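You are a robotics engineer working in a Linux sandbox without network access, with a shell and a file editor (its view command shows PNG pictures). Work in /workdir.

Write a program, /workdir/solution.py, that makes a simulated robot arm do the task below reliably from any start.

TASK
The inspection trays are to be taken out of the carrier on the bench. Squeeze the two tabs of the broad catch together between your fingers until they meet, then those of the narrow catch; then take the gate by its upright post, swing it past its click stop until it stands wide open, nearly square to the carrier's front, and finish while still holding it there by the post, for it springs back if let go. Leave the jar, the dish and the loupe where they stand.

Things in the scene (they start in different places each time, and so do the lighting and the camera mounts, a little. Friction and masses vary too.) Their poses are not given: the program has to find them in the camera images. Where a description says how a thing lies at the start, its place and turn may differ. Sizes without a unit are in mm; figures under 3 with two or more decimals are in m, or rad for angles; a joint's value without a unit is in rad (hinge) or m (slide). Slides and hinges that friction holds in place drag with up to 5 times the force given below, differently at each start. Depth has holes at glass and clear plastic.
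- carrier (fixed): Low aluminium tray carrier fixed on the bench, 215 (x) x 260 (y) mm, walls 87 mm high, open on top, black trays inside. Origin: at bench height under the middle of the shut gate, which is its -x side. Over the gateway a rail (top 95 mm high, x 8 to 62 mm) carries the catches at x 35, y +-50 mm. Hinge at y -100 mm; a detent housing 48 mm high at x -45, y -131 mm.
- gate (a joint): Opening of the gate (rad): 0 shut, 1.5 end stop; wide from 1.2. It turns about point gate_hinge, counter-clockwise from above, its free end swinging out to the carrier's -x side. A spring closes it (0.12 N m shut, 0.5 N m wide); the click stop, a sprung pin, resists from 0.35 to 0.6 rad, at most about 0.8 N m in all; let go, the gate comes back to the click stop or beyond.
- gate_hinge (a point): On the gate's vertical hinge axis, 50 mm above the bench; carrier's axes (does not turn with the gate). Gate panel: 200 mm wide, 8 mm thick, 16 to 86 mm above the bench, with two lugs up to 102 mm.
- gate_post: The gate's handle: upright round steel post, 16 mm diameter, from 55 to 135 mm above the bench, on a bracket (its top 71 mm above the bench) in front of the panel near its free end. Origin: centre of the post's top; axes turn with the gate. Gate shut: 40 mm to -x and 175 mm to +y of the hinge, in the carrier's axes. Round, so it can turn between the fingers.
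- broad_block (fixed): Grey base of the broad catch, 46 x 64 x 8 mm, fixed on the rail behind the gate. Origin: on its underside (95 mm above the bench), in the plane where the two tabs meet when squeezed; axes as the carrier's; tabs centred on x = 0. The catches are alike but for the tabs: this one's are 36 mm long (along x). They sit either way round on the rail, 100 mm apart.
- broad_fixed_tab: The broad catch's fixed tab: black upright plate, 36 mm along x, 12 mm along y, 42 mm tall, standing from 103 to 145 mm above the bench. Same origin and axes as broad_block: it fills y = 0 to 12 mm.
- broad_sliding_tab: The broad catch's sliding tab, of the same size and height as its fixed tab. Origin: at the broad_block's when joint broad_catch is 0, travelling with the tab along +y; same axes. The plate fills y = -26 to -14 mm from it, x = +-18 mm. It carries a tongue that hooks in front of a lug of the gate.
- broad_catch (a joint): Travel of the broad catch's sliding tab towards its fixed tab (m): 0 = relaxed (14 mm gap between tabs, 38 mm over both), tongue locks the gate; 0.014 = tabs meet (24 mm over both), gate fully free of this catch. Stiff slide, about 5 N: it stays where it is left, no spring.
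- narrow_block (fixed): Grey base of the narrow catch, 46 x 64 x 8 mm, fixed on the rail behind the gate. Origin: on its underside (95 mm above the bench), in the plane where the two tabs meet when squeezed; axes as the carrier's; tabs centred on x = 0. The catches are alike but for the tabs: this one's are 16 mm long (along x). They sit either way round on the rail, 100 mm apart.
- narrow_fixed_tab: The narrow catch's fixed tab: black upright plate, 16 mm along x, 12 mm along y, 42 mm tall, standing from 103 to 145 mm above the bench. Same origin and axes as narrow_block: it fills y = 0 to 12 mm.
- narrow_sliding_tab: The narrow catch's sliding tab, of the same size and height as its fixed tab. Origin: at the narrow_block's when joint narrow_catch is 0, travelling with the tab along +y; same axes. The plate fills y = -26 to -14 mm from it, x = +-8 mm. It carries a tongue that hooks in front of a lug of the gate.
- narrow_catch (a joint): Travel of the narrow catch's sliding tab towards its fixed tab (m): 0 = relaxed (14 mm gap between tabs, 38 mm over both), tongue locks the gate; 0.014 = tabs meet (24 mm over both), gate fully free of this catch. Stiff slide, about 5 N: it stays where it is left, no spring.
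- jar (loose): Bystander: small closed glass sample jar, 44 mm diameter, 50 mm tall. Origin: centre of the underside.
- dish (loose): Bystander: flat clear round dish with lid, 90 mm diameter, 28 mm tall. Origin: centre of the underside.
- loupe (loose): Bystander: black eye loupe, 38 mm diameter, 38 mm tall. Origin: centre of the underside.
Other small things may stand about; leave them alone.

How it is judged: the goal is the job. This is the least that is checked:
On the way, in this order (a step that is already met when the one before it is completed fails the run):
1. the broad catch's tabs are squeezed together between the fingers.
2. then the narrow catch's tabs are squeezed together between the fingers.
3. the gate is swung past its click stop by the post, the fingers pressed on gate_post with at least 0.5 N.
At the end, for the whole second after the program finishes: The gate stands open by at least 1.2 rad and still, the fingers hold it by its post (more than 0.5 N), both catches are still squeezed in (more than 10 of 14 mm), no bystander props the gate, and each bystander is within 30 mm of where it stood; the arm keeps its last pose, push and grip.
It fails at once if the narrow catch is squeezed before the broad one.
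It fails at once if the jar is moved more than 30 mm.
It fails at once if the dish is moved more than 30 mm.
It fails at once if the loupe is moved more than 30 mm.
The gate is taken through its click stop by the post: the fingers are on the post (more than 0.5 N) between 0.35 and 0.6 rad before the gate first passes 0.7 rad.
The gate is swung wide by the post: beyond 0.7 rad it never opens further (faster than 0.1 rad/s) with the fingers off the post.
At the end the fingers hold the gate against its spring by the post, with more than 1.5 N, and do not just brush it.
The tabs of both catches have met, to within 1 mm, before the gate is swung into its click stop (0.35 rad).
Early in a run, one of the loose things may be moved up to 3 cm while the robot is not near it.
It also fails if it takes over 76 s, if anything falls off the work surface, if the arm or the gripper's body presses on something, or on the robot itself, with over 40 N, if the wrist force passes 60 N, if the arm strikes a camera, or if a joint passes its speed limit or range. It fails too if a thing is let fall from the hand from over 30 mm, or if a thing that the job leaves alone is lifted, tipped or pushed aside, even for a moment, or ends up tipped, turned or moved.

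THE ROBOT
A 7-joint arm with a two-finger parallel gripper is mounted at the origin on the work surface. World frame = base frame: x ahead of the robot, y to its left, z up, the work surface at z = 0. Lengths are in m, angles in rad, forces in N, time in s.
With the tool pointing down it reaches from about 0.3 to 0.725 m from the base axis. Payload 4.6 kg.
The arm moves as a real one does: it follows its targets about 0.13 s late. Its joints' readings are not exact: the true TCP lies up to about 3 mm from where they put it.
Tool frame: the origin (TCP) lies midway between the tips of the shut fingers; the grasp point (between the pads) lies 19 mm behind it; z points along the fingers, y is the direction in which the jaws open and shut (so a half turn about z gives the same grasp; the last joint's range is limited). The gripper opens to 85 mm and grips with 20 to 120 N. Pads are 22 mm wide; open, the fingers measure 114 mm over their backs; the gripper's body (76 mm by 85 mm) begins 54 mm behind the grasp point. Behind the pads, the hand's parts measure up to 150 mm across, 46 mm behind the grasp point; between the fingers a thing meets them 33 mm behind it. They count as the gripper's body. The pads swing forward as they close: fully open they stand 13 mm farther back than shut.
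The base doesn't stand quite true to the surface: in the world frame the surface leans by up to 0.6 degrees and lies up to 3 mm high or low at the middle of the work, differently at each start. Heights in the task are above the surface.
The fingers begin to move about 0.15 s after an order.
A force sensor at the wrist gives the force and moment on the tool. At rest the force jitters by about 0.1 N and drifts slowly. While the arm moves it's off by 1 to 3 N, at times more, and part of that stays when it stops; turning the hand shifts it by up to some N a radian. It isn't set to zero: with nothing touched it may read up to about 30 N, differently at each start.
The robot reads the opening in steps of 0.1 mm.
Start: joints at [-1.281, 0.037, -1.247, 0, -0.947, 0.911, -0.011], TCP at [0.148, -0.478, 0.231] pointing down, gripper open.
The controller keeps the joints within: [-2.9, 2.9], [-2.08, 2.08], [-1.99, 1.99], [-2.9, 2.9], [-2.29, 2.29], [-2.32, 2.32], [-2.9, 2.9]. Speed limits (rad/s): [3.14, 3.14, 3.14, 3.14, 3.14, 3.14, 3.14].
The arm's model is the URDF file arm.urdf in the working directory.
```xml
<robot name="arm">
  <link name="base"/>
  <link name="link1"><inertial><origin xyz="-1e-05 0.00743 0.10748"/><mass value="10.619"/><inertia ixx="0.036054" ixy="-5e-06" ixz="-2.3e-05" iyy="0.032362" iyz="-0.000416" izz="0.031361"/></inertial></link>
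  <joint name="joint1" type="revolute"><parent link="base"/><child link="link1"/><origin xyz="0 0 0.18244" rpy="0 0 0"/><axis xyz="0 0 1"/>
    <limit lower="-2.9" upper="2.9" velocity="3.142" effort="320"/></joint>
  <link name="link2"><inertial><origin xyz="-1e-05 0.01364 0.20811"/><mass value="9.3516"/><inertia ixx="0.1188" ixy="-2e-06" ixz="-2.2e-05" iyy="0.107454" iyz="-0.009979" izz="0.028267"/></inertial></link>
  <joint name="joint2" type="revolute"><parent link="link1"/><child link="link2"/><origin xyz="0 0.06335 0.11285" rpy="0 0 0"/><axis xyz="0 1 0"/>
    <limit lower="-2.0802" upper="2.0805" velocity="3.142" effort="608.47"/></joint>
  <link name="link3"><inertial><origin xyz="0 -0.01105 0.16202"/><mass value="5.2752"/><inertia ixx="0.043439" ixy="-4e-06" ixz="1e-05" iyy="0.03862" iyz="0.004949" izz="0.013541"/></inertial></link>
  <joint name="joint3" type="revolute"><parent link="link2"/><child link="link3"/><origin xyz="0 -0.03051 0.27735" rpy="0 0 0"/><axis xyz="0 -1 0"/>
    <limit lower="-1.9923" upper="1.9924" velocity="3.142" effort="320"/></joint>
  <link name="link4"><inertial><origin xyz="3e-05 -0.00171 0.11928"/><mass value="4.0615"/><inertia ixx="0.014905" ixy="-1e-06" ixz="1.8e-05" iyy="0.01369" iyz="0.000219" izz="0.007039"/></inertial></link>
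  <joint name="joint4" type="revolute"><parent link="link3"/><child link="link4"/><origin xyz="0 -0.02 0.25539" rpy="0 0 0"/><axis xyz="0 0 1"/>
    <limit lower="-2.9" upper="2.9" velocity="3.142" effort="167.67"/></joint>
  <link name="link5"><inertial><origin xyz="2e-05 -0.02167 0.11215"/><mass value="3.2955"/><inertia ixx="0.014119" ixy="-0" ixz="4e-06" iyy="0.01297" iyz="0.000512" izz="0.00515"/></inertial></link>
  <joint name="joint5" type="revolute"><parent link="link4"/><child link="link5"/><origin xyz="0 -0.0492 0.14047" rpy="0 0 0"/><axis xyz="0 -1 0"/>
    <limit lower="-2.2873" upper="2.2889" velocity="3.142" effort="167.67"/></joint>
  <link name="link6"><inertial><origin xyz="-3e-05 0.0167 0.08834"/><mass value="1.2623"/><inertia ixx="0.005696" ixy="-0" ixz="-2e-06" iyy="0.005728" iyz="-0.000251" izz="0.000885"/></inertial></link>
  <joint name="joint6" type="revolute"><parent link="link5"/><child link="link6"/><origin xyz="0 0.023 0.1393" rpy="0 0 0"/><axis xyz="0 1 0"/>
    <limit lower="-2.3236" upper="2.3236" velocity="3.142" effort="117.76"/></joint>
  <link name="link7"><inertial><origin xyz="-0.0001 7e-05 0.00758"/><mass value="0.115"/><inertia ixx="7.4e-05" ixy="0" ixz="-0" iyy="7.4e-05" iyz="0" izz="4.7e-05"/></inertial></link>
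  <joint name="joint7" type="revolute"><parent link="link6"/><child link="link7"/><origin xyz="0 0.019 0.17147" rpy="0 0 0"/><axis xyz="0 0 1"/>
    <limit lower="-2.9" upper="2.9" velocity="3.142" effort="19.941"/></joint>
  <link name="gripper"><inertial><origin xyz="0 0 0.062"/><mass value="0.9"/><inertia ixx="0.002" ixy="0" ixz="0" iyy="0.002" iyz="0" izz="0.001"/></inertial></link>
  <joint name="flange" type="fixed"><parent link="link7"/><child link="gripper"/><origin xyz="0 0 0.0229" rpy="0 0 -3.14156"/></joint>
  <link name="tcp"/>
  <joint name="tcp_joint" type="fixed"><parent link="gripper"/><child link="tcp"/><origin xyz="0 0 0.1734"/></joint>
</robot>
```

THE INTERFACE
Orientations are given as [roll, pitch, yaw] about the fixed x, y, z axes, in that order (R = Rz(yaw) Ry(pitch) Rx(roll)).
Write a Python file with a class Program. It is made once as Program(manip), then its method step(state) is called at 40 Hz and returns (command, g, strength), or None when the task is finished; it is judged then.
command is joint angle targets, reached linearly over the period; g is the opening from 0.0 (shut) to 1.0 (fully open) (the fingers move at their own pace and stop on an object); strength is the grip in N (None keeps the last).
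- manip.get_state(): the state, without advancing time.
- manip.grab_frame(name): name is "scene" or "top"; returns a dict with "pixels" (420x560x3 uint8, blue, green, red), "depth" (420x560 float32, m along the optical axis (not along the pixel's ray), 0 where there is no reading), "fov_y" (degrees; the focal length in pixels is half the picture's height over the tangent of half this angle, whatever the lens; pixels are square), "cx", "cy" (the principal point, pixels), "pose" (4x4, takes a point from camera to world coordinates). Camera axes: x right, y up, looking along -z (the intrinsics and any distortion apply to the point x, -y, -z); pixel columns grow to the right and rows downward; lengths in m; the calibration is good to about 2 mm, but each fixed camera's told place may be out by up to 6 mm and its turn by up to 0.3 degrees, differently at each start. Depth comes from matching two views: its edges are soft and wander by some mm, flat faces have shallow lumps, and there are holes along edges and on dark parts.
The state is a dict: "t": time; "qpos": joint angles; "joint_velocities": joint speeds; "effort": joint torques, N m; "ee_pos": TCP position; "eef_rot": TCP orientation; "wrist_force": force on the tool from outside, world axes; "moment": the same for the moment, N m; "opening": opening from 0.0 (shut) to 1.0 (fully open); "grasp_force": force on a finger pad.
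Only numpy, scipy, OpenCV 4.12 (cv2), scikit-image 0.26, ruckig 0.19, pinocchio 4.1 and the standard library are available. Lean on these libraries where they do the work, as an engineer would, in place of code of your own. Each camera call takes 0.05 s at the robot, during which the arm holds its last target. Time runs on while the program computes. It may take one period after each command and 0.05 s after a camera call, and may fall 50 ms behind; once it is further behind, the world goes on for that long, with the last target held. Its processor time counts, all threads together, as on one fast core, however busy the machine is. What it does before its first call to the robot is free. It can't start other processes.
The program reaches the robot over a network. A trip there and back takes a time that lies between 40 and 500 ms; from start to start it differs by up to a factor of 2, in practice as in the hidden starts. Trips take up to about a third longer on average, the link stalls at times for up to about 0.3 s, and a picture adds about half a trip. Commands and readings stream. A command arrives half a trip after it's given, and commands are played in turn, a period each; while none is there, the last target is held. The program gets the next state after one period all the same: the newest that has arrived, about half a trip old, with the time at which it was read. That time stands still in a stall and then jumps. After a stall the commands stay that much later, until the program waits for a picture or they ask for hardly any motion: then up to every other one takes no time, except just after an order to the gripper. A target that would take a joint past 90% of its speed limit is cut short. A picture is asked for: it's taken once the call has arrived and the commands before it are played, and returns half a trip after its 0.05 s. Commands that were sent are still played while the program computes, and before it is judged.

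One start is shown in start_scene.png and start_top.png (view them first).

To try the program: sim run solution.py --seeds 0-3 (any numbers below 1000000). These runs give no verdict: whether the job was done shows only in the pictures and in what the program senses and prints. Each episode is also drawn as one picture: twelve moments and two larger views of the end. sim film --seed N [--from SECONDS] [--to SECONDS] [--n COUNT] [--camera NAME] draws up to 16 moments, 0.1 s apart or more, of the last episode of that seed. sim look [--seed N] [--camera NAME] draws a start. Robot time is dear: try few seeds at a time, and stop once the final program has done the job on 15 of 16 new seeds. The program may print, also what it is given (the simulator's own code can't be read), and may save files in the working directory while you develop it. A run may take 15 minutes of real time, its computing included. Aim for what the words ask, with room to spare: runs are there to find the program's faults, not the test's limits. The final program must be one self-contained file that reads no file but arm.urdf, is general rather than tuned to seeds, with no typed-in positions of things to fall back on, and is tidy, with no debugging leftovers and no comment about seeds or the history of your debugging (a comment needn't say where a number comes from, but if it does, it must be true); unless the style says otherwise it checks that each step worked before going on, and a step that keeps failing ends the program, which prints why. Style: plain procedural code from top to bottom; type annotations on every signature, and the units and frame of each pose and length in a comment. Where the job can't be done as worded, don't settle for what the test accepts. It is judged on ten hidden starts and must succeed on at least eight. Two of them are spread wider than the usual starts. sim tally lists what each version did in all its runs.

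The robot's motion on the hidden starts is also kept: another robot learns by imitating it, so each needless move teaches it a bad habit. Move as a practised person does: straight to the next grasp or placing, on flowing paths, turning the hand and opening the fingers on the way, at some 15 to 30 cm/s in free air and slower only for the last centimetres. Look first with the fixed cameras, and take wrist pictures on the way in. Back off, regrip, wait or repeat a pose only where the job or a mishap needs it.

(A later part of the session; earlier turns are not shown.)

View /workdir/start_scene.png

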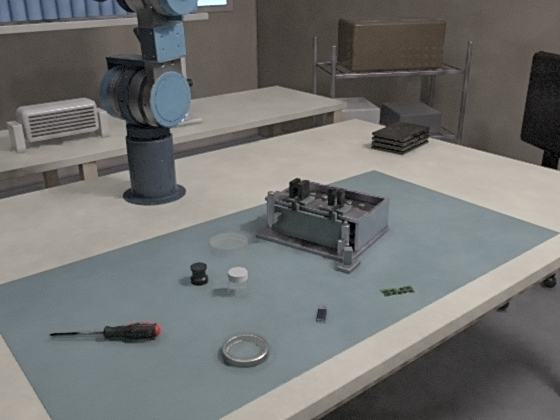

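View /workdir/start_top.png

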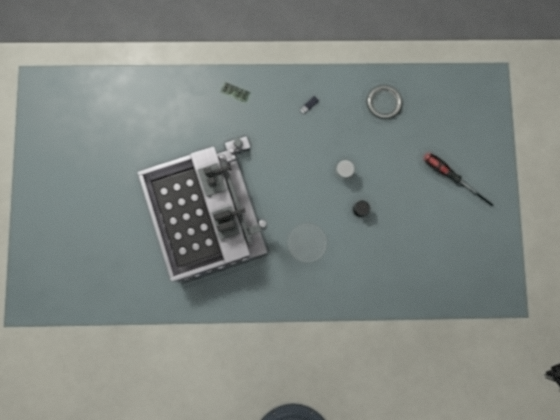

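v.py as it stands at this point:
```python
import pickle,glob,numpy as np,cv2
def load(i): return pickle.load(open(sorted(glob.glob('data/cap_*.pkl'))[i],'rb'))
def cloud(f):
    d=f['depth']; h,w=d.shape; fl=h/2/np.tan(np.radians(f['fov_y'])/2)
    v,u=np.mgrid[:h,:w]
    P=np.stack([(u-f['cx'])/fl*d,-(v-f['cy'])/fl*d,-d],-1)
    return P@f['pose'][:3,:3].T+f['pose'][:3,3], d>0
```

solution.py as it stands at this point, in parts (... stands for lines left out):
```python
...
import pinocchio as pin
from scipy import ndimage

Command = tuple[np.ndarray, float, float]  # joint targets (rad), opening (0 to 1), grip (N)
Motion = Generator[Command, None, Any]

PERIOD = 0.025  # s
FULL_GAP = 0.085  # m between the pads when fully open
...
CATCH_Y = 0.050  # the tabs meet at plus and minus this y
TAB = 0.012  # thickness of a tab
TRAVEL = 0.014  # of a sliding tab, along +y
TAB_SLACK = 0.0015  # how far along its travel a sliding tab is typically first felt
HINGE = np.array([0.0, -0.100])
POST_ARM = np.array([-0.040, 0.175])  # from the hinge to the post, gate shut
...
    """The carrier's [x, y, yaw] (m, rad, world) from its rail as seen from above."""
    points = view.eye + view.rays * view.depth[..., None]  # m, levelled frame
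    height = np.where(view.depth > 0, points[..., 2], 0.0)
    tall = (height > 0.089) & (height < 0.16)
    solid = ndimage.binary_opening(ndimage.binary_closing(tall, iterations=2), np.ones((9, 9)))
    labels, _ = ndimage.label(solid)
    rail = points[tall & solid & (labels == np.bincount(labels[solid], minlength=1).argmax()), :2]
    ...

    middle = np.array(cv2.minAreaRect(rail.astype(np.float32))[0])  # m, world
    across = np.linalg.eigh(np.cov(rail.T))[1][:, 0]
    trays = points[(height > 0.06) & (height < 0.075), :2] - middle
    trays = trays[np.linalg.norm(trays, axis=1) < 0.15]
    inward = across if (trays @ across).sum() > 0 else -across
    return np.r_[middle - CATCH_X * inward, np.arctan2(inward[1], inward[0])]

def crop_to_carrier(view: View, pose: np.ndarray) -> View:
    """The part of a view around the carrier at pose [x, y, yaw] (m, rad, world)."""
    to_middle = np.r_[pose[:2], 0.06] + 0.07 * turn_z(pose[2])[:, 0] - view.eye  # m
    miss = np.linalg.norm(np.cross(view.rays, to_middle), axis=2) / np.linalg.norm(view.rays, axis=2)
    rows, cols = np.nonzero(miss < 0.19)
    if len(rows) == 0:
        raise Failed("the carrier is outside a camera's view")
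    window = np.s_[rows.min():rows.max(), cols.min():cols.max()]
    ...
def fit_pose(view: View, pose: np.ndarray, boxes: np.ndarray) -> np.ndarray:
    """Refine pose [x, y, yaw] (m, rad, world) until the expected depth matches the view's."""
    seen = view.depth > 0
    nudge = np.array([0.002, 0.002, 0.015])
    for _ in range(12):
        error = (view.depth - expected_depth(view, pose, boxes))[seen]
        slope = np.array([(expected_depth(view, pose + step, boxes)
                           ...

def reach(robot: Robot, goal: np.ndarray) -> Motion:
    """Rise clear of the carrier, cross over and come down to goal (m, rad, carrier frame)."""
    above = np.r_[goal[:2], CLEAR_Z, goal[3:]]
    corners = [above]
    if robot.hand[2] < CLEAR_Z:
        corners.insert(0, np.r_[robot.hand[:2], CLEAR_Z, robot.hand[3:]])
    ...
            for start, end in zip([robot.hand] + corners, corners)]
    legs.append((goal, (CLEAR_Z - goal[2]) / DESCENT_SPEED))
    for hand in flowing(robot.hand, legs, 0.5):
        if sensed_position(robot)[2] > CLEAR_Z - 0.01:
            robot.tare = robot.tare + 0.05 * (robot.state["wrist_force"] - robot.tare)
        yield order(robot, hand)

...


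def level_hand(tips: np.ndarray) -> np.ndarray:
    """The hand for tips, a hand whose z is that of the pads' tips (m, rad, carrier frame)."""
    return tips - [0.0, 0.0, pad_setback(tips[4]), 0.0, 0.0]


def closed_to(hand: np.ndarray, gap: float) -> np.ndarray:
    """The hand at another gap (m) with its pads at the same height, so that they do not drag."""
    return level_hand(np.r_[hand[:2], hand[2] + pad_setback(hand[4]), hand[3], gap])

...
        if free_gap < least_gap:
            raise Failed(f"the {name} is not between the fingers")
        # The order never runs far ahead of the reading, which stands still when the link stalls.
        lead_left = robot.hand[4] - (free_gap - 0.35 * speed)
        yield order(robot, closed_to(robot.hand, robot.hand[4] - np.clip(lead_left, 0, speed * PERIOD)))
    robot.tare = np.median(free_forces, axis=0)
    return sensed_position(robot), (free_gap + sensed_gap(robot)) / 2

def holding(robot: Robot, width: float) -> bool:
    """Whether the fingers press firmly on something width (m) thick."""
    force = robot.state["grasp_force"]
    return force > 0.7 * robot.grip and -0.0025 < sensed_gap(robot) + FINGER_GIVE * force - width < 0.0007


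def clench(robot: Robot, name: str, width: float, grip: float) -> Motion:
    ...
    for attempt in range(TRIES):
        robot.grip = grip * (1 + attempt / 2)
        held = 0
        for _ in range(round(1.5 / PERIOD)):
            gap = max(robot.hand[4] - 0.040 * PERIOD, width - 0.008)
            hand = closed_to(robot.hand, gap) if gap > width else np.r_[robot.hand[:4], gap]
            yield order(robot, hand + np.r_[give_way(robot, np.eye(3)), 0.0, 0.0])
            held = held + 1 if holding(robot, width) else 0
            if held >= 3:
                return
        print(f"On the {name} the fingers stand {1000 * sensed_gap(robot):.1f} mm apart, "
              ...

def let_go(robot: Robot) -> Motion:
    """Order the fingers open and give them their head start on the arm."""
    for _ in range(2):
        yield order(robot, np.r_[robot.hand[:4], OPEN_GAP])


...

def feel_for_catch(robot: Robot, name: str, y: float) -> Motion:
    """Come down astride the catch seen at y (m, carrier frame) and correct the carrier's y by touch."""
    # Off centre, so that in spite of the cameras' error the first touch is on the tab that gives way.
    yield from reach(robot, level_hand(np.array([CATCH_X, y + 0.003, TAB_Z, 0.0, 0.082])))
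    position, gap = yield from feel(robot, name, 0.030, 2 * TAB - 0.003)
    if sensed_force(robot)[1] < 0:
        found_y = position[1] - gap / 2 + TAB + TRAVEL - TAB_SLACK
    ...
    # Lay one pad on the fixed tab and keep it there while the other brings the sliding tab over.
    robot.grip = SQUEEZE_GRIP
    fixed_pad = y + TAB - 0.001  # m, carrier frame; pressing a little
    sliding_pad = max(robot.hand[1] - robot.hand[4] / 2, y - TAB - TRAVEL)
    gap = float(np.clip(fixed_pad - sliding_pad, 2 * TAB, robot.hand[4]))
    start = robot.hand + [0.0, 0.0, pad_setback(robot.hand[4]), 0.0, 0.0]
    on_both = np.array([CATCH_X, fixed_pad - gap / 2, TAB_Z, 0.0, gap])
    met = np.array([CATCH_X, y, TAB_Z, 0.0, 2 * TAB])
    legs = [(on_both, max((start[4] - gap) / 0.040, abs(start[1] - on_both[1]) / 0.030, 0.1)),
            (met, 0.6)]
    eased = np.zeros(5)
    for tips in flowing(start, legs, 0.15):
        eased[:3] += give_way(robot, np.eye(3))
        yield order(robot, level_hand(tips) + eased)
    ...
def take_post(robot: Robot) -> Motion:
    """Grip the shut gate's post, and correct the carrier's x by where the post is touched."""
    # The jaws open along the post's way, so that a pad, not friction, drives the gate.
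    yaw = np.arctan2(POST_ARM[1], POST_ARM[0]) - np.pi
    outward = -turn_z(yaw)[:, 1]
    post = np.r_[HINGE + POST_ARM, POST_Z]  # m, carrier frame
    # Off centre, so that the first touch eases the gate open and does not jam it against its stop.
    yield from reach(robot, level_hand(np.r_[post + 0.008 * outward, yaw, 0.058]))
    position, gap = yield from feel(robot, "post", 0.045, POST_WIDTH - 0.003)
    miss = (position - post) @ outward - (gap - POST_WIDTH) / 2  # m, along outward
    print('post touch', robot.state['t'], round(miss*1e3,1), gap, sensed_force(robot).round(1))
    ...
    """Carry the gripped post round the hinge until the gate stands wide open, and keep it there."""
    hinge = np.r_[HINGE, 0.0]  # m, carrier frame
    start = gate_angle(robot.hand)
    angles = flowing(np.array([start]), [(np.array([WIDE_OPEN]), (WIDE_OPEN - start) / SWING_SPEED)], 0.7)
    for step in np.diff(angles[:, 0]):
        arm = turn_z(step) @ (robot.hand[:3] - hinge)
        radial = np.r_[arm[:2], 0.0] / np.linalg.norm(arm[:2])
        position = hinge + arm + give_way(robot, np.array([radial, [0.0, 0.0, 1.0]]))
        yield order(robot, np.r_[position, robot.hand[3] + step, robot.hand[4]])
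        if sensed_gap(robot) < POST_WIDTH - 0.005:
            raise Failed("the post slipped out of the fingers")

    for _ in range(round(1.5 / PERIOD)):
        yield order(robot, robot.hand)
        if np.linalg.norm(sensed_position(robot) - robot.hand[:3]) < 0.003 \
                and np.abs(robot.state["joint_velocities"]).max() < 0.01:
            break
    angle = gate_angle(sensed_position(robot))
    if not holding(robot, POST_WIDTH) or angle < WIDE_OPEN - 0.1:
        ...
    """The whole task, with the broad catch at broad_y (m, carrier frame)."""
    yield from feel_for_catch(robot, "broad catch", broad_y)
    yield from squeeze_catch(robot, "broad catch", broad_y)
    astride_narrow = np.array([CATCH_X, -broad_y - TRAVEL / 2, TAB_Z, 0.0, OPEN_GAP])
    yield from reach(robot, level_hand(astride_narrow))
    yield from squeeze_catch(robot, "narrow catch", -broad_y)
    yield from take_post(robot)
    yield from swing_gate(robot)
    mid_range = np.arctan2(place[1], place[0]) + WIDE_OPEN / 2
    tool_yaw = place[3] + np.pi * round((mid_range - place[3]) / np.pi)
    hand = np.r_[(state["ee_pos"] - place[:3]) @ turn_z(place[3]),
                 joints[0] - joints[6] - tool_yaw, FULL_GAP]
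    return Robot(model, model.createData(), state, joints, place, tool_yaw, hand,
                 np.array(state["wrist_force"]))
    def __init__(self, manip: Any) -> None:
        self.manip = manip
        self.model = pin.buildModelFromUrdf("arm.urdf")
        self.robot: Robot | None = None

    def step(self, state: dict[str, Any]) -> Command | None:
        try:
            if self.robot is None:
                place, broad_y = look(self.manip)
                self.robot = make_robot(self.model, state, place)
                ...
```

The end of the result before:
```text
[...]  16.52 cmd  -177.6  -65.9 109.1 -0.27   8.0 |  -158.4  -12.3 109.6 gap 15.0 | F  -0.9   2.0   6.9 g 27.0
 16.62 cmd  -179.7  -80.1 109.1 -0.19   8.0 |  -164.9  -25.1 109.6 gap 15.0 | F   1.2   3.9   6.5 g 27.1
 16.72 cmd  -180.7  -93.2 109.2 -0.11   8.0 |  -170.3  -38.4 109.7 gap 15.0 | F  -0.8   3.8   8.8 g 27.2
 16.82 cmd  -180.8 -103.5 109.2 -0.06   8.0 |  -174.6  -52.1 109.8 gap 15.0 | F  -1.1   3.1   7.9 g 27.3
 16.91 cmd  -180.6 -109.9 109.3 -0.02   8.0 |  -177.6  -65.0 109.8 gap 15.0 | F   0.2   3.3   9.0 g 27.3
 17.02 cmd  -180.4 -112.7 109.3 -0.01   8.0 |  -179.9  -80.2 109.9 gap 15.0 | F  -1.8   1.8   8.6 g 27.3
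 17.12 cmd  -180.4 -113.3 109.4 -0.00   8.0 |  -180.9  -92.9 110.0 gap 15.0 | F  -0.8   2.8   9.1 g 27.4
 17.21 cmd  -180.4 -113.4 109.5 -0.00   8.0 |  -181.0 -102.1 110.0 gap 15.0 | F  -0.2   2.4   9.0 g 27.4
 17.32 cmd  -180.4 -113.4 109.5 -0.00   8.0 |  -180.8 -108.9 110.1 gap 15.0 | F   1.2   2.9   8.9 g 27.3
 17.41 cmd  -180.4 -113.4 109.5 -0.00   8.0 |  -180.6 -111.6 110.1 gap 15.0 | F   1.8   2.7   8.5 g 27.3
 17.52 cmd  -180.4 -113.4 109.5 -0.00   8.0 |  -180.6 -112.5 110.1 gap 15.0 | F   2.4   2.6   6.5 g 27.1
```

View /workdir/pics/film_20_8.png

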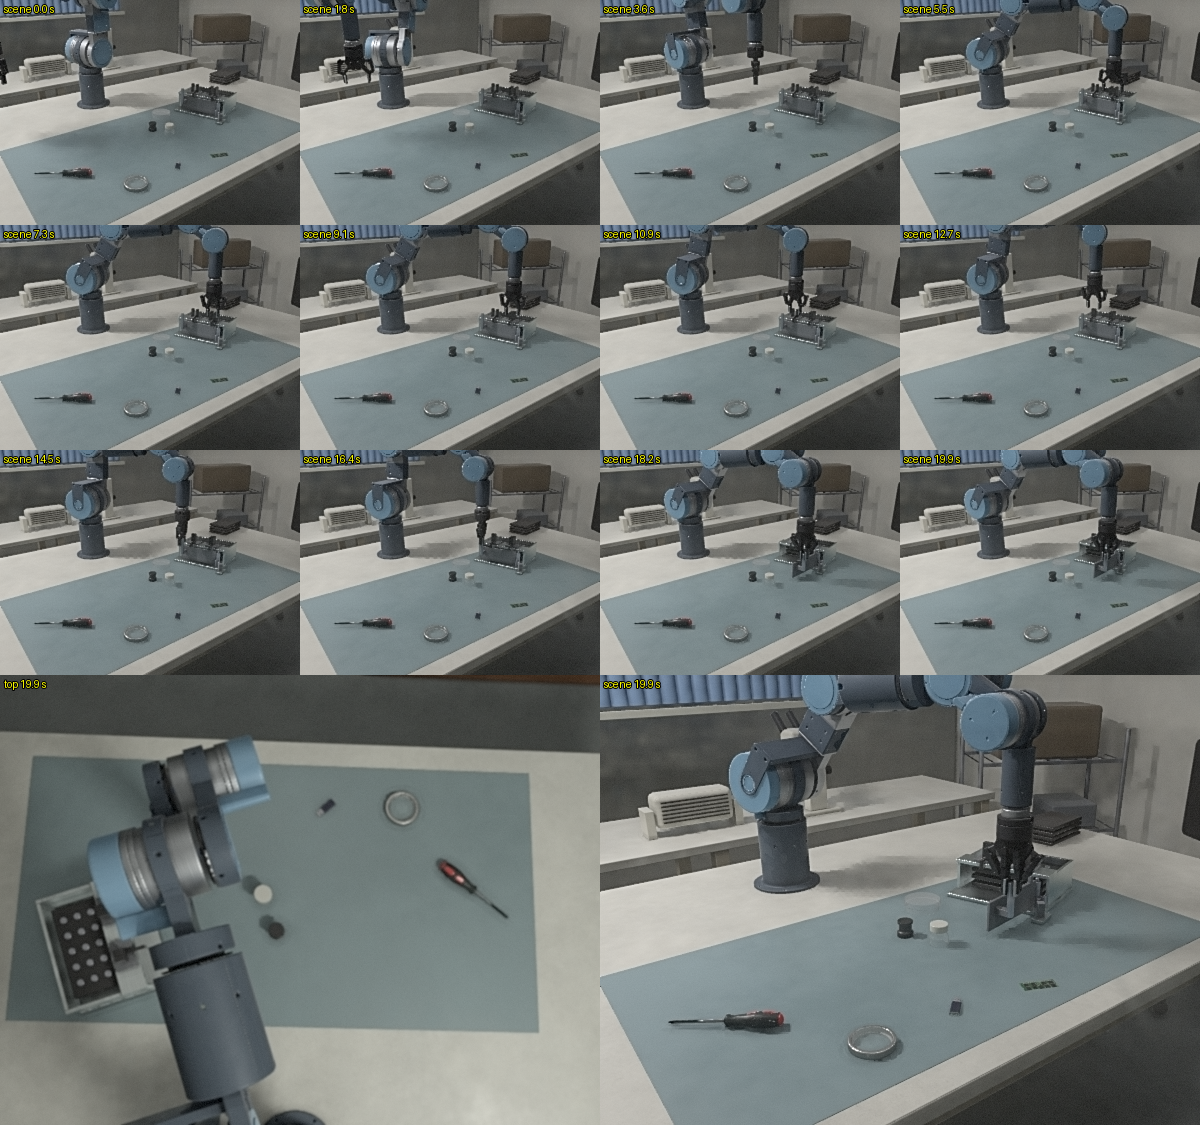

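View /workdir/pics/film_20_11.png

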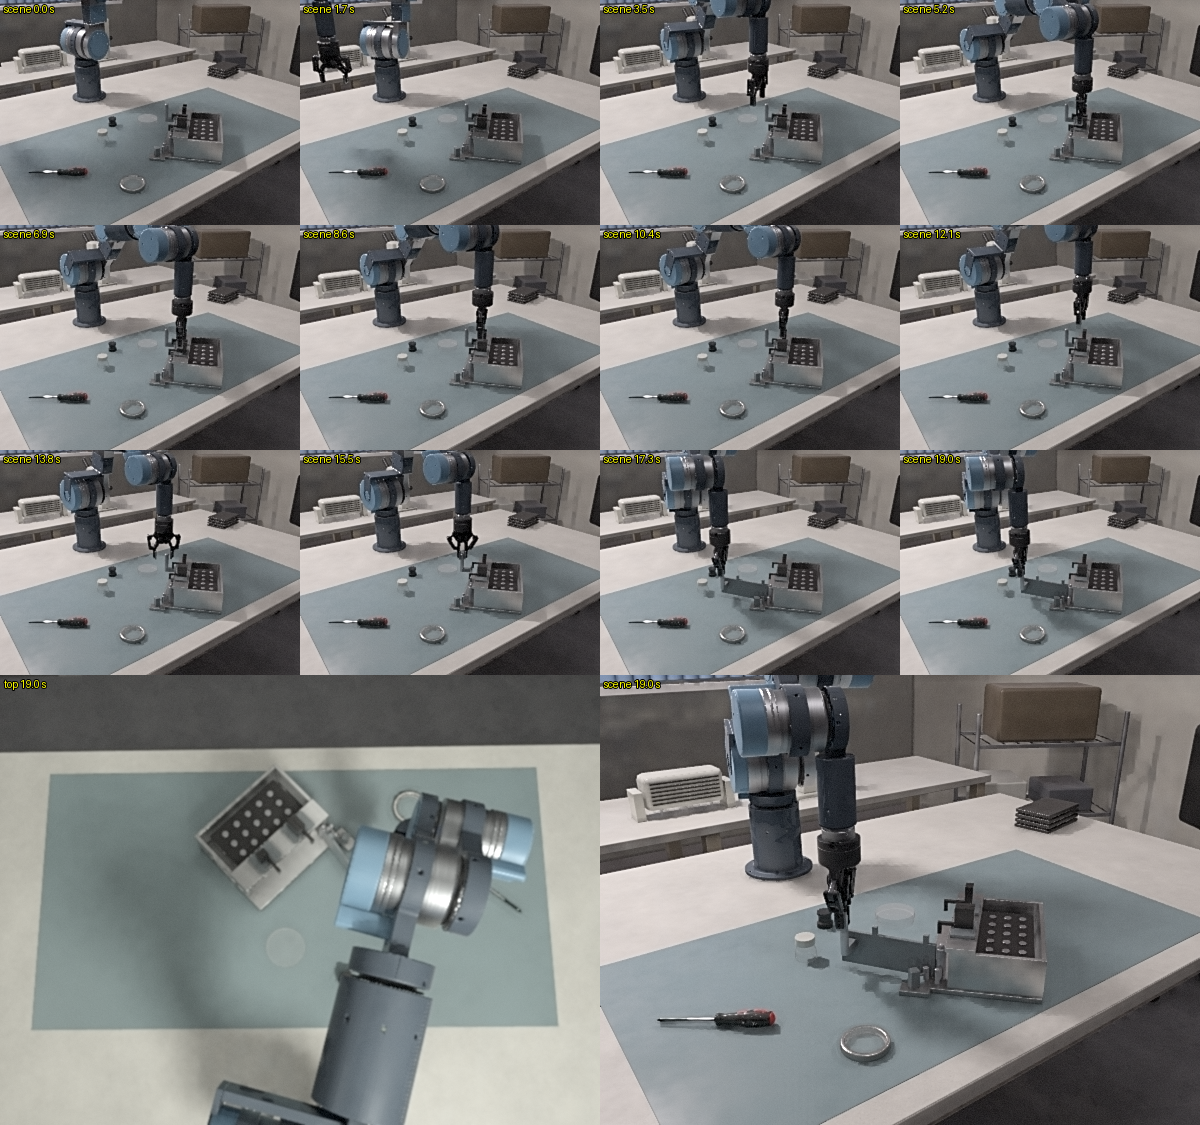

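```bash
cd /workdir; python - <<'E'
import re
s=open('solution.py').read()
s=re.sub(r"    print\('(tab touch|met|post touch)'.*\n","",s)
s=s.replace("TAB_SLACK = 0.0015","TAB_SLACK = 0.001").replace("for _ in range(2):\n        yield order(robot, np.r_[robot.hand[:4], OPEN_GAP])","for _ in range(4):\n        yield order(robot, np.r_[robot.hand[:4], OPEN_GAP])")
s=s.replace("        self.robot: Robot | None = None\n","        self.robot: Robot | None = None\n        self.motion: Motion | None = None\n")
s=s.replace('''    def step(self, state: dict[str, Any]) -> Command | None:
''','''    def step(self, state: dict[str, Any]) -> Command | None:
        """The next command, or None when the job is done or has failed."""
''')
s=s.replace("Command = tuple[np.ndarray, float, float]  # joint targets (rad), opening (0 to 1), grip (N)\nMotion = Generator[Command, None, Any]\n","Command = tuple[np.ndarray, float, float]  # joint targets (rad), opening (0 to 1), grip (N)\nMotion = Generator[Command, None, Any]  # a step of the job: yields one command a period\n")
s=s.replace('''    # Off centre, so that in spite of the cameras' error the first touch is on the tab that gives way.
    yield from reach(robot, level_hand(np.array([CATCH_X, y + 0.003, TAB_Z, 0.0, 0.082])))
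''','''    # Off centre, so that despite the cameras' error the first touch is on the tab that gives way.
    astride = np.array([CATCH_X, y + 0.003, TAB_Z, 0.0, 0.082])  # m, rad, carrier frame
    yield from reach(robot, level_hand(astride))
''')
s=s.replace('''    yield from reach(robot, level_hand(np.r_[post + 0.008 * outward, yaw, 0.058]))
''','''    astride = np.r_[post + 0.008 * outward, yaw, 0.058]  # m, rad, carrier frame
    yield from reach(robot, level_hand(astride))
''')
s=s.replace('''    astride_narrow = np.array([CATCH_X, -broad_y - TRAVEL / 2, TAB_Z, 0.0, OPEN_GAP])
    yield from reach(robot, level_hand(astride_narrow))
''','''    # The broad catch has fixed the carrier's y, so the narrow one needs no feeling for.
    astride = np.array([CATCH_X, -broad_y - TRAVEL / 2, TAB_Z, 0.0, OPEN_GAP])  # m, rad, carrier frame
    yield from reach(robot, level_hand(astride))
''')
s=s.replace('''    sliding_pad = max(robot.hand[1] - robot.hand[4] / 2, y - TAB - TRAVEL)
    gap = float(np.clip(fixed_pad - sliding_pad, 2 * TAB, robot.hand[4]))
''','''    sliding_pad = max(robot.hand[1] - robot.hand[4] / 2, y - TAB - TRAVEL)  # m, carrier frame
    gap = float(np.clip(fixed_pad - sliding_pad, 2 * TAB, robot.hand[4]))  # m
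    # Hands with the z of the pads' tips (m, rad, carrier frame).
''')
s=s.replace("    eased = np.zeros(5)\n","    eased = np.zeros(5)  # m, carrier frame: how far the hand has given way\n")
s=s.replace('''    """The hand for tips, a hand whose z is that of the pads' tips (m, rad, carrier frame)."""''','''    """The hand (m, rad, carrier frame) for tips: the same, but with the z of the pads' tips."""''')
s=s.replace('''    """The hand at another gap (m) with its pads at the same height, so that they do not drag."""''','''    """The hand (carrier frame) at another gap (m), its pads kept level so that they do not drag."""''')
s=s.replace('''    nudge = np.array([0.002, 0.002, 0.015])
''','''    nudge = np.array([0.002, 0.002, 0.015])  # m, m, rad
''').replace("    rows, cols = np.nonzero(miss < 0.19)\n","    rows, cols = np.nonzero(miss < 0.19)  # m between the ray and the carrier's middle\n").replace("- view.eye  # m\n","- view.eye  # m, levelled frame\n")
s=s.replace("    tall = (height > 0.089) & (height < 0.16)\n","    tall = (height > 0.089) & (height < 0.16)  # m above the bench\n")
s=s.replace("    trays = points[(height > 0.06) & (height < 0.075), :2] - middle\n","    trays = points[(height > 0.06) & (height < 0.075), :2] - middle  # m, world axes\n")
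s=s.replace("    above = np.r_[goal[:2], CLEAR_Z, goal[3:]]\n","    above = np.r_[goal[:2], CLEAR_Z, goal[3:]]  # m, rad, carrier frame, as are all corners\n")
s=s.replace("    yaw = np.arctan2(POST_ARM[1], POST_ARM[0]) - np.pi\n","    yaw = np.arctan2(POST_ARM[1], POST_ARM[0]) - np.pi  # rad, carrier frame\n")
s=s.replace('''    angles = flowing(np.array([start]), [(np.array([WIDE_OPEN]), (WIDE_OPEN - start) / SWING_SPEED)], 0.7)
''','''    seconds = (WIDE_OPEN - start) / SWING_SPEED
    angles = flowing(np.array([start]), [(np.array([WIDE_OPEN]), seconds)], 0.7)  # rad
''').replace("        arm = turn_z(step) @ (robot.hand[:3] - hinge)\n","        arm = turn_z(step) @ (robot.hand[:3] - hinge)  # m, carrier axes\n")
s=s.replace('''    for _ in range(round(1.5 / PERIOD)):
        yield order(robot, robot.hand)
        if np.linalg.norm(sensed_position(robot) - robot.hand[:3]) < 0.003 \\
                and np.abs(robot.state["joint_velocities"]).max() < 0.01:
            break
''','''    # The arm runs late: hold until it has arrived and stands still.
    for _ in range(round(1.5 / PERIOD)):
        yield order(robot, robot.hand)
        behind = np.linalg.norm(sensed_position(robot) - robot.hand[:3])  # m
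        if behind < 0.003 and np.abs(robot.state["joint_velocities"]).max() < 0.01:
            break
''')
s=s.replace('''    return force > 0.7 * robot.grip and -0.0025 < sensed_gap(robot) + FINGER_GIVE * force - width < 0.0007
''','''    excess = sensed_gap(robot) + FINGER_GIVE * force - width  # m
    return force > 0.7 * robot.grip and -0.0025 < excess < 0.0007
''')
s=s.replace('''        lead_left = robot.hand[4] - (free_gap - 0.35 * speed)
        yield order(robot, closed_to(robot.hand, robot.hand[4] - np.clip(lead_left, 0, speed * PERIOD)))
''','''        step = np.clip(robot.hand[4] - (free_gap - 0.35 * speed), 0.0, speed * PERIOD)  # m
        yield order(robot, closed_to(robot.hand, robot.hand[4] - step))
''')
s=s.replace("        if sensed_position(robot)[2] > CLEAR_Z - 0.01:\n","        if sensed_position(robot)[2] > CLEAR_Z - 0.01:  # in free air, follow the sensor's offset\n")
s=s.replace("joints[0] - joints[6] - tool_yaw, FULL_GAP]","joints[0] - joints[6] - tool_yaw, FULL_GAP]  # m, rad, carrier frame")
open('solution.py','w').write(s)
E
cat > off2.py <<'E'
import solution as S, numpy as np, copy
from v import *
from scipy import ndimage as ni
class M:
    def __init__(s,D,cut=0,holes=0): s.f=dict(D['frames'][:2]); s.cut=cut; s.holes=holes
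    def grab_frame(s,n):
        f=copy.deepcopy(s.f[n])
        if n=='top' and s.cut:
            f['depth']=f['depth'][:,s.cut:]; f['cx']-=s.cut
        if s.holes:
            f['depth'][(f['pixels'].mean(2)<70)&(np.random.rand(*f['depth'].shape)<s.holes)]=0
        return f
for i in range(14):
    D=load(i); p,b=S.find_carrier(M(D)); f=D['frames'][0][1]; P,ok=cloud(f)
    Q=(P-p[:3])@S.turn_z(p[3]); body=ok&(Q[...,2]>.07)&(np.hypot(Q[...,0],Q[...,1])<.25); c0=np.nonzero(body)[1].min()
    out=[]
    for kw in({'cut':c0+20},{'cut':c0+40},{'holes':.6}):
        try: q,bb=S.find_carrier(M(D,**kw)); out.append((bb==b,round(float(np.abs(q-p)[:2].max()*1e3),1),round(float(q[3]-p[3]),3)))
        except S.Failed as e: out.append(str(e))
    v=S.take_view(M(D),'top'); G=v.eye+v.rays*((.02-v.eye[2])/v.rays[...,2])[...,None]; G=(G-p[:3])@S.turn_z(p[3]); r=np.hypot(G[...,0],G[...,1]+.1)
    H=(v.eye+v.rays*v.depth[...,None])[...,2]
    m=ni.binary_opening((~ok)|(H>.02),np.ones((9,9)))&(G[...,0]<-.06)&(r<.36)&(r>.1); L,n=ni.label(m)
    print(i,out,[(int(r[L==k].min()*1e3)) for k in range(1,n+1)])
E
python off2.py; awk 'length>102' solution.py; sed -n '225,520p' solution.py
```

```text
0 [(True, 0.1, -0.001), (True, 0.1, -0.002), (True, 0.2, 0.0)] [310, 280, 225, 329]
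1 [(True, 0.1, 0.001), (True, 0.1, -0.0), (True, 0.3, -0.001)] [239, 321, 226]
2 [(True, 0.1, -0.001), (True, 0.1, -0.001), (True, 0.0, 0.0)] [266, 313, 218]
3 [(True, 0.0, -0.001), (True, 0.0, 0.0), (True, 0.2, 0.001)] [216, 339, 262, 229, 304]
4 [(True, 0.2, -0.001), (True, 0.2, -0.001), (True, 0.1, 0.001)] [250, 222, 324]
5 [(True, 0.1, 0.002), (True, 0.2, 0.004), (True, 0.1, 0.001)] [252, 232, 331]
6 [(True, 0.1, -0.0), (True, 0.1, 0.003), (True, 0.3, -0.001)] [262, 329, 229]
7 [(True, 0.4, 0.002), (True, 0.3, 0.001), (True, 0.1, 0.0)] [251, 323, 242]
8 [(True, 0.0, 0.001), (True, 0.1, 0.001), (True, 0.3, -0.002)] [282, 333, 234]
9 [(True, 0.1, 0.001), (True, 0.1, 0.001), (True, 0.2, 0.001)] [260, 220, 319]
10 [(True, 0.0, -0.0), (True, 0.0, -0.0), (True, 0.1, 0.0)] [142, 259, 223, 310]
11 [(True, 0.1, 0.0), (True, 0.2, 0.0), (True, 0.1, 0.001)] [187, 258, 235, 331]
12 [(True, 0.0, 0.0), (True, 0.1, 0.001), (True, 0.2, 0.001)] [306, 267, 220, 317]
13 [(True, 0.2, -0.001), (True, 0.2, -0.002), (True, 0.1, -0.002)] [268, 238, 317]
    """Come down astride the catch seen at y (m, carrier frame) and correct the carrier's y by touch."""
    astride = np.array([CATCH_X, -broad_y - TRAVEL / 2, TAB_Z, 0.0, OPEN_GAP])  # m, rad, carrier frame
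def look(manip: Any) -> tuple[np.ndarray, float]:
    """As find_carrier, with fresh pictures if the first ones will not do."""
    for _ in range(TRIES - 1):
        try:
            return find_carrier(manip)
        except Failed as reason:
            print(f"Looking again: {reason}")
    return find_carrier(manip)


# ---------------------------------------------------------------- moving the arm

@dataclass
class Robot:
    """The arm's model, its newest readings and its last orders."""
    model: pin.Model
    data: pin.Data
    state: dict[str, Any]
    joints: np.ndarray  # rad
    place: np.ndarray  # of the carrier (m, rad, world)
    tool_yaw: float  # of the tool when the hand's yaw is 0 (rad, world)
    hand: np.ndarray  # m, rad, carrier frame
    tare: np.ndarray  # wrist force as read with nothing touched (N, world axes)
    grip: float = LIGHT_GRIP  # N


def sensed_position(robot: Robot) -> np.ndarray:
    """The TCP's position as read (m, carrier frame)."""
    return (robot.state["ee_pos"] - robot.place[:3]) @ turn_z(robot.place[3])


def sensed_gap(robot: Robot) -> float:
    """The gap between the pads as read (m)."""
    return robot.state["opening"] * FULL_GAP


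def sensed_force(robot: Robot) -> np.ndarray:
    """The force on the tool from outside (N, carrier axes)."""
    return (robot.state["wrist_force"] - robot.tare) @ turn_z(robot.place[3])


def shift_carrier(robot: Robot, shift: np.ndarray) -> None:
    """Correct the carrier's place by shift (m, carrier frame); the hand stays where it is."""
    robot.place = robot.place + np.r_[turn_z(robot.place[3]) @ shift, 0.0]
    robot.hand = robot.hand - np.r_[shift, 0.0, 0.0]


def order(robot: Robot, hand: np.ndarray) -> Command:
    """The command that takes the arm on to hand (m, rad, carrier frame)."""
    position = robot.place[:3] + turn_z(robot.place[3]) @ hand[:3]  # m, world
    rotation = pin.rpy.rpyToMatrix(np.pi, 0.0, float(robot.tool_yaw + hand[3]))
    tcp = robot.model.getFrameId("tcp")
    free = [0, 1, 2, 4, 5, 6]  # without the forearm's roll, so the arm keeps to an upright plane
    joints = robot.joints.copy()
    for _ in range(20):
        jacobian = pin.computeFrameJacobian(robot.model, robot.data, joints, tcp,
                                            pin.LOCAL_WORLD_ALIGNED)[:, free]
        now = pin.updateFramePlacement(robot.model, robot.data, tcp)
        error = np.r_[position - now.translation, pin.log3(rotation @ now.rotation.T)]
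        if np.abs(error).max() < 1e-5:
            break
        joints[free] += np.linalg.lstsq(jacobian, error, rcond=1e-3)[0]
    if np.abs(error).max() > 1e-3 or np.any(np.abs(joints) > robot.model.upperPositionLimit - 0.02):
        raise Failed(f"{position.round(3)} is out of reach")
    robot.joints, robot.hand = joints, hand.copy()
    return joints, float(np.clip(hand[4] / FULL_GAP, 0.0, 1.0)), robot.grip


def flowing(start: np.ndarray, legs: list[tuple[np.ndarray, float]], blend: float) -> np.ndarray:
    """One sample a period along straight legs (end, seconds), corners rounded over blend seconds."""
    corners = np.array([start] + [end for end, _ in legs])
    times = np.cumsum([0.0] + [seconds for _, seconds in legs])
    clock = np.arange(-blend / 2, times[-1] + blend / 2 + PERIOD, PERIOD)
    samples = np.column_stack([np.interp(clock, times, column) for column in corners.T])
    window = np.hanning(2 * round(blend / PERIOD / 2) + 1)
    return ndimage.convolve1d(samples, window / window.sum(), axis=0, mode="nearest")


def give_way(robot: Robot, axes: np.ndarray) -> np.ndarray:
    """One period's step (m, carrier frame) with the wrist force, along the given unit vectors."""
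    return axes.T @ (axes @ (YIELD * np.clip(sensed_force(robot), -25.0, 25.0))) * PERIOD


def reach(robot: Robot, goal: np.ndarray) -> Motion:
    """Rise clear of the carrier, cross over and come down to goal (m, rad, carrier frame)."""
    above = np.r_[goal[:2], CLEAR_Z, goal[3:]]  # m, rad, carrier frame, as are all corners
    corners = [above]
    if robot.hand[2] < CLEAR_Z:
        corners.insert(0, np.r_[robot.hand[:2], CLEAR_Z, robot.hand[3:]])
    else:
        # A straight line that passes too near the robot's base is bent outwards.
        base = -robot.place[:2] @ turn_z(robot.place[3])[:2, :2]  # m, carrier frame
        line = above - robot.hand
        share = np.clip((base - robot.hand[:2]) @ line[:2] / (line[:2] @ line[:2]), 0.0, 1.0)
        nearest = robot.hand + share * line
        radius = np.linalg.norm(nearest[:2] - base)
        if radius < BASE_CLEARANCE and 0.0 < share < 1.0:
            nearest[:2] = base + (nearest[:2] - base) * BASE_CLEARANCE / radius
            corners.insert(0, nearest)

    legs = [(end, max(np.linalg.norm((end - start)[:3]) / FREE_SPEED,
                      abs(end[3] - start[3]) / TURN_SPEED, 0.3))
            for start, end in zip([robot.hand] + corners, corners)]
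    legs.append((goal, (CLEAR_Z - goal[2]) / DESCENT_SPEED))
    for hand in flowing(robot.hand, legs, 0.5):
        if sensed_position(robot)[2] > CLEAR_Z - 0.01:  # in free air, follow the sensor's offset
            robot.tare = robot.tare + 0.05 * (robot.state["wrist_force"] - robot.tare)
        yield order(robot, hand)


def pad_setback(gap: float) -> float:
    """How far the pads stand behind their shut position at a gap (m); each swings on a link."""
    link, inset = 0.0575, 0.0056  # m
    return float(np.sqrt(link ** 2 - inset ** 2) - np.sqrt(link ** 2 - (gap / 2 - inset) ** 2))


def level_hand(tips: np.ndarray) -> np.ndarray:
    """The hand (m, rad, carrier frame) for tips: the same, but with the z of the pads' tips."""
    return tips - [0.0, 0.0, pad_setback(tips[4]), 0.0, 0.0]


def closed_to(hand: np.ndarray, gap: float) -> np.ndarray:
    """The hand (carrier frame) at another gap (m), its pads kept level so that they do not drag."""
    return level_hand(np.r_[hand[:2], hand[2] + pad_setback(hand[4]), hand[3], gap])


def feel(robot: Robot, name: str, speed: float, least_gap: float) -> Motion:
    """Close at speed (m/s) until a pad touches, which must be before the gap is least_gap (m).

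    Returns the TCP's position (m, carrier frame) and the gap (m) at the touch.
    """
    robot.grip = LIGHT_GRIP
    free_gap = sensed_gap(robot)
    free_forces = deque([robot.state["wrist_force"]], maxlen=6)  # N, world axes
    while robot.state["grasp_force"] < TOUCH:
        free_gap = sensed_gap(robot)
        free_forces.append(robot.state["wrist_force"])
        if free_gap < least_gap:
            raise Failed(f"the {name} is not between the fingers")
        # The order never runs far ahead of the reading, which stands still when the link stalls.
        step = np.clip(robot.hand[4] - (free_gap - 0.35 * speed), 0.0, speed * PERIOD)  # m
        yield order(robot, closed_to(robot.hand, robot.hand[4] - step))
    robot.tare = np.median(free_forces, axis=0)
    return sensed_position(robot), (free_gap + sensed_gap(robot)) / 2


def holding(robot: Robot, width: float) -> bool:
    """Whether the fingers press firmly on something width (m) thick."""
    force = robot.state["grasp_force"]
    excess = sensed_gap(robot) + FINGER_GIVE * force - width  # m
    return force > 0.7 * robot.grip and -0.0025 < excess < 0.0007


def clench(robot: Robot, name: str, width: float, grip: float) -> Motion:
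    """Grip (N) something width (m) thick, letting it centre the hand; harder if it will not shut."""
    for attempt in range(TRIES):
        robot.grip = grip * (1 + attempt / 2)
        held = 0
        for _ in range(round(1.5 / PERIOD)):
            gap = max(robot.hand[4] - 0.040 * PERIOD, width - 0.008)
            hand = closed_to(robot.hand, gap) if gap > width else np.r_[robot.hand[:4], gap]
            yield order(robot, hand + np.r_[give_way(robot, np.eye(3)), 0.0, 0.0])
            held = held + 1 if holding(robot, width) else 0
            if held >= 3:
                return
        print(f"On the {name} the fingers stand {1000 * sensed_gap(robot):.1f} mm apart, "
              f"pressing with {robot.state['grasp_force']:.0f} N.")
    raise Failed(f"the fingers did not close properly on the {name}")


def let_go(robot: Robot) -> Motion:
    """Order the fingers open and give them their head start on the arm."""
    for _ in range(4):
        yield order(robot, np.r_[robot.hand[:4], OPEN_GAP])


# ---------------------------------------------------------------- the job

def feel_for_catch(robot: Robot, name: str, y: float) -> Motion:
    """Come down astride the catch seen at y (m, carrier frame) and correct the carrier's y by touch."""
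    # Off centre, so that despite the cameras' error the first touch is on the tab that gives way.
    astride = np.array([CATCH_X, y + 0.003, TAB_Z, 0.0, 0.082])  # m, rad, carrier frame
    yield from reach(robot, level_hand(astride))
    position, gap = yield from feel(robot, name, 0.030, 2 * TAB - 0.003)
    if sensed_force(robot)[1] < 0:
        found_y = position[1] - gap / 2 + TAB + TRAVEL - TAB_SLACK
    else:
        found_y = position[1] + gap / 2 - TAB
    shift_carrier(robot, np.array([0.0, found_y - y, 0.0]))


def squeeze_catch(robot: Robot, name: str, y: float) -> Motion:
    """With the fingers astride it, squeeze the catch whose tabs meet at y (m, carrier frame)."""
    # Lay one pad on the fixed tab and keep it there while the other brings the sliding tab over.
    robot.grip = SQUEEZE_GRIP
    fixed_pad = y + TAB - 0.001  # m, carrier frame; pressing a little
    sliding_pad = max(robot.hand[1] - robot.hand[4] / 2, y - TAB - TRAVEL)  # m, carrier frame
    gap = float(np.clip(fixed_pad - sliding_pad, 2 * TAB, robot.hand[4]))  # m
    # Hands with the z of the pads' tips (m, rad, carrier frame).
    start = robot.hand + [0.0, 0.0, pad_setback(robot.hand[4]), 0.0, 0.0]
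    on_both = np.array([CATCH_X, fixed_pad - gap / 2, TAB_Z, 0.0, gap])
    met = np.array([CATCH_X, y, TAB_Z, 0.0, 2 * TAB])
    legs = [(on_both, max((start[4] - gap) / 0.040, abs(start[1] - on_both[1]) / 0.030, 0.1)),
            (met, 0.6)]
    eased = np.zeros(5)  # m, carrier frame: how far the hand has given way
    for tips in flowing(start, legs, 0.15):
        eased[:3] += give_way(robot, np.eye(3))
        yield order(robot, level_hand(tips) + eased)
    yield from clench(robot, name, 2 * TAB, SQUEEZE_GRIP)

    # The gripped tabs have centred the hand on the plane where they meet.
    shift_carrier(robot, np.array([0.0, sensed_position(robot)[1] - y, 0.0]))
    yield from let_go(robot)


def take_post(robot: Robot) -> Motion:
    """Grip the shut gate's post, and correct the carrier's x by where the post is touched."""
    # The jaws open along the post's way, so that a pad, not friction, drives the gate.
    yaw = np.arctan2(POST_ARM[1], POST_ARM[0]) - np.pi  # rad, carrier frame
    outward = -turn_z(yaw)[:, 1]
    post = np.r_[HINGE + POST_ARM, POST_Z]  # m, carrier frame
    # Off centre, so that the first touch eases the gate open and does not jam it against its stop.
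    astride = np.r_[post + 0.008 * outward, yaw, 0.058]  # m, rad, carrier frame
    yield from reach(robot, level_hand(astride))
    position, gap = yield from feel(robot, "post", 0.045, POST_WIDTH - 0.003)
    miss = (position - post) @ outward - (gap - POST_WIDTH) / 2  # m, along outward
    shift_carrier(robot, np.array([miss / outward[0], 0.0, 0.0]))
    yield from clench(robot, "post", POST_WIDTH, POST_GRIP)


def gate_angle(position: np.ndarray) -> float:
    """The gate's opening (rad) with its post at position (m, carrier frame)."""
    arm = position[:2] - HINGE
    return float(np.arctan2(POST_ARM[0] * arm[1] - POST_ARM[1] * arm[0], POST_ARM @ arm))


def swing_gate(robot: Robot) -> Motion:
    """Carry the gripped post round the hinge until the gate stands wide open, and keep it there."""
    hinge = np.r_[HINGE, 0.0]  # m, carrier frame
    start = gate_angle(robot.hand)
    seconds = (WIDE_OPEN - start) / SWING_SPEED
    angles = flowing(np.array([start]), [(np.array([WIDE_OPEN]), seconds)], 0.7)  # rad
    for step in np.diff(angles[:, 0]):
        arm = turn_z(step) @ (robot.hand[:3] - hinge)  # m, carrier axes
        radial = np.r_[arm[:2], 0.0] / np.linalg.norm(arm[:2])
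        position = hinge + arm + give_way(robot, np.array([radial, [0.0, 0.0, 1.0]]))
        yield order(robot, np.r_[position, robot.hand[3] + step, robot.hand[4]])
        if sensed_gap(robot) < POST_WIDTH - 0.005:
            raise Failed("the post slipped out of the fingers")

    # The arm runs late: hold until it has arrived and stands still.
    for _ in range(round(1.5 / PERIOD)):
        yield order(robot, robot.hand)
        behind = np.linalg.norm(sensed_position(robot) - robot.hand[:3])  # m
        if behind < 0.003 and np.abs(robot.state["joint_velocities"]).max() < 0.01:
            break
    angle = gate_angle(sensed_position(robot))
    if not holding(robot, POST_WIDTH) or angle < WIDE_OPEN - 0.1:
        raise Failed(f"the gate is not held wide open; the hand is at {angle:.2f} rad")
    print(f"Done: both catches squeezed, the gate held by its post at {angle:.2f} rad.")


def job(robot: Robot, broad_y: float) -> Motion:
    """The whole task, with the broad catch at broad_y (m, carrier frame)."""
    yield from feel_for_catch(robot, "broad catch", broad_y)
    yield from squeeze_catch(robot, "broad catch", broad_y)
    # The broad catch has fixed the carrier's y, so the narrow one needs no feeling for.
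    astride = np.array([CATCH_X, -broad_y - TRAVEL / 2, TAB_Z, 0.0, OPEN_GAP])  # m, rad, carrier frame
    yield from reach(robot, level_hand(astride))
    yield from squeeze_catch(robot, "narrow catch", -broad_y)
    yield from take_post(robot)
    yield from swing_gate(robot)


def make_robot(model: pin.Model, state: dict[str, Any], place: np.ndarray) -> Robot:
    """The robot as it stands, tool down, with the carrier at place (m, rad, world)."""
    joints = np.array(state["qpos"])
    # With the tool down, its yaw is joint 1 less joint 7. Of the two ways round for the jaws,
    # take the one that keeps joint 7 nearer its middle while the hand turns with the gate.
    mid_range = np.arctan2(place[1], place[0]) + WIDE_OPEN / 2
    tool_yaw = place[3] + np.pi * round((mid_range - place[3]) / np.pi)
    hand = np.r_[(state["ee_pos"] - place[:3]) @ turn_z(place[3]),
                 joints[0] - joints[6] - tool_yaw, FULL_GAP]  # m, rad, carrier frame
    return Robot(model, model.createData(), state, joints, place, tool_yaw, hand,
                 np.array(state["wrist_force"]))


class Program:
    """Looks once, then plays the job one command a period."""

    def __init__(self, manip: Any) -> None:
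        self.manip = manip
        self.model = pin.buildModelFromUrdf("arm.urdf")
        self.robot: Robot | None = None
        self.motion: Motion | None = None
```

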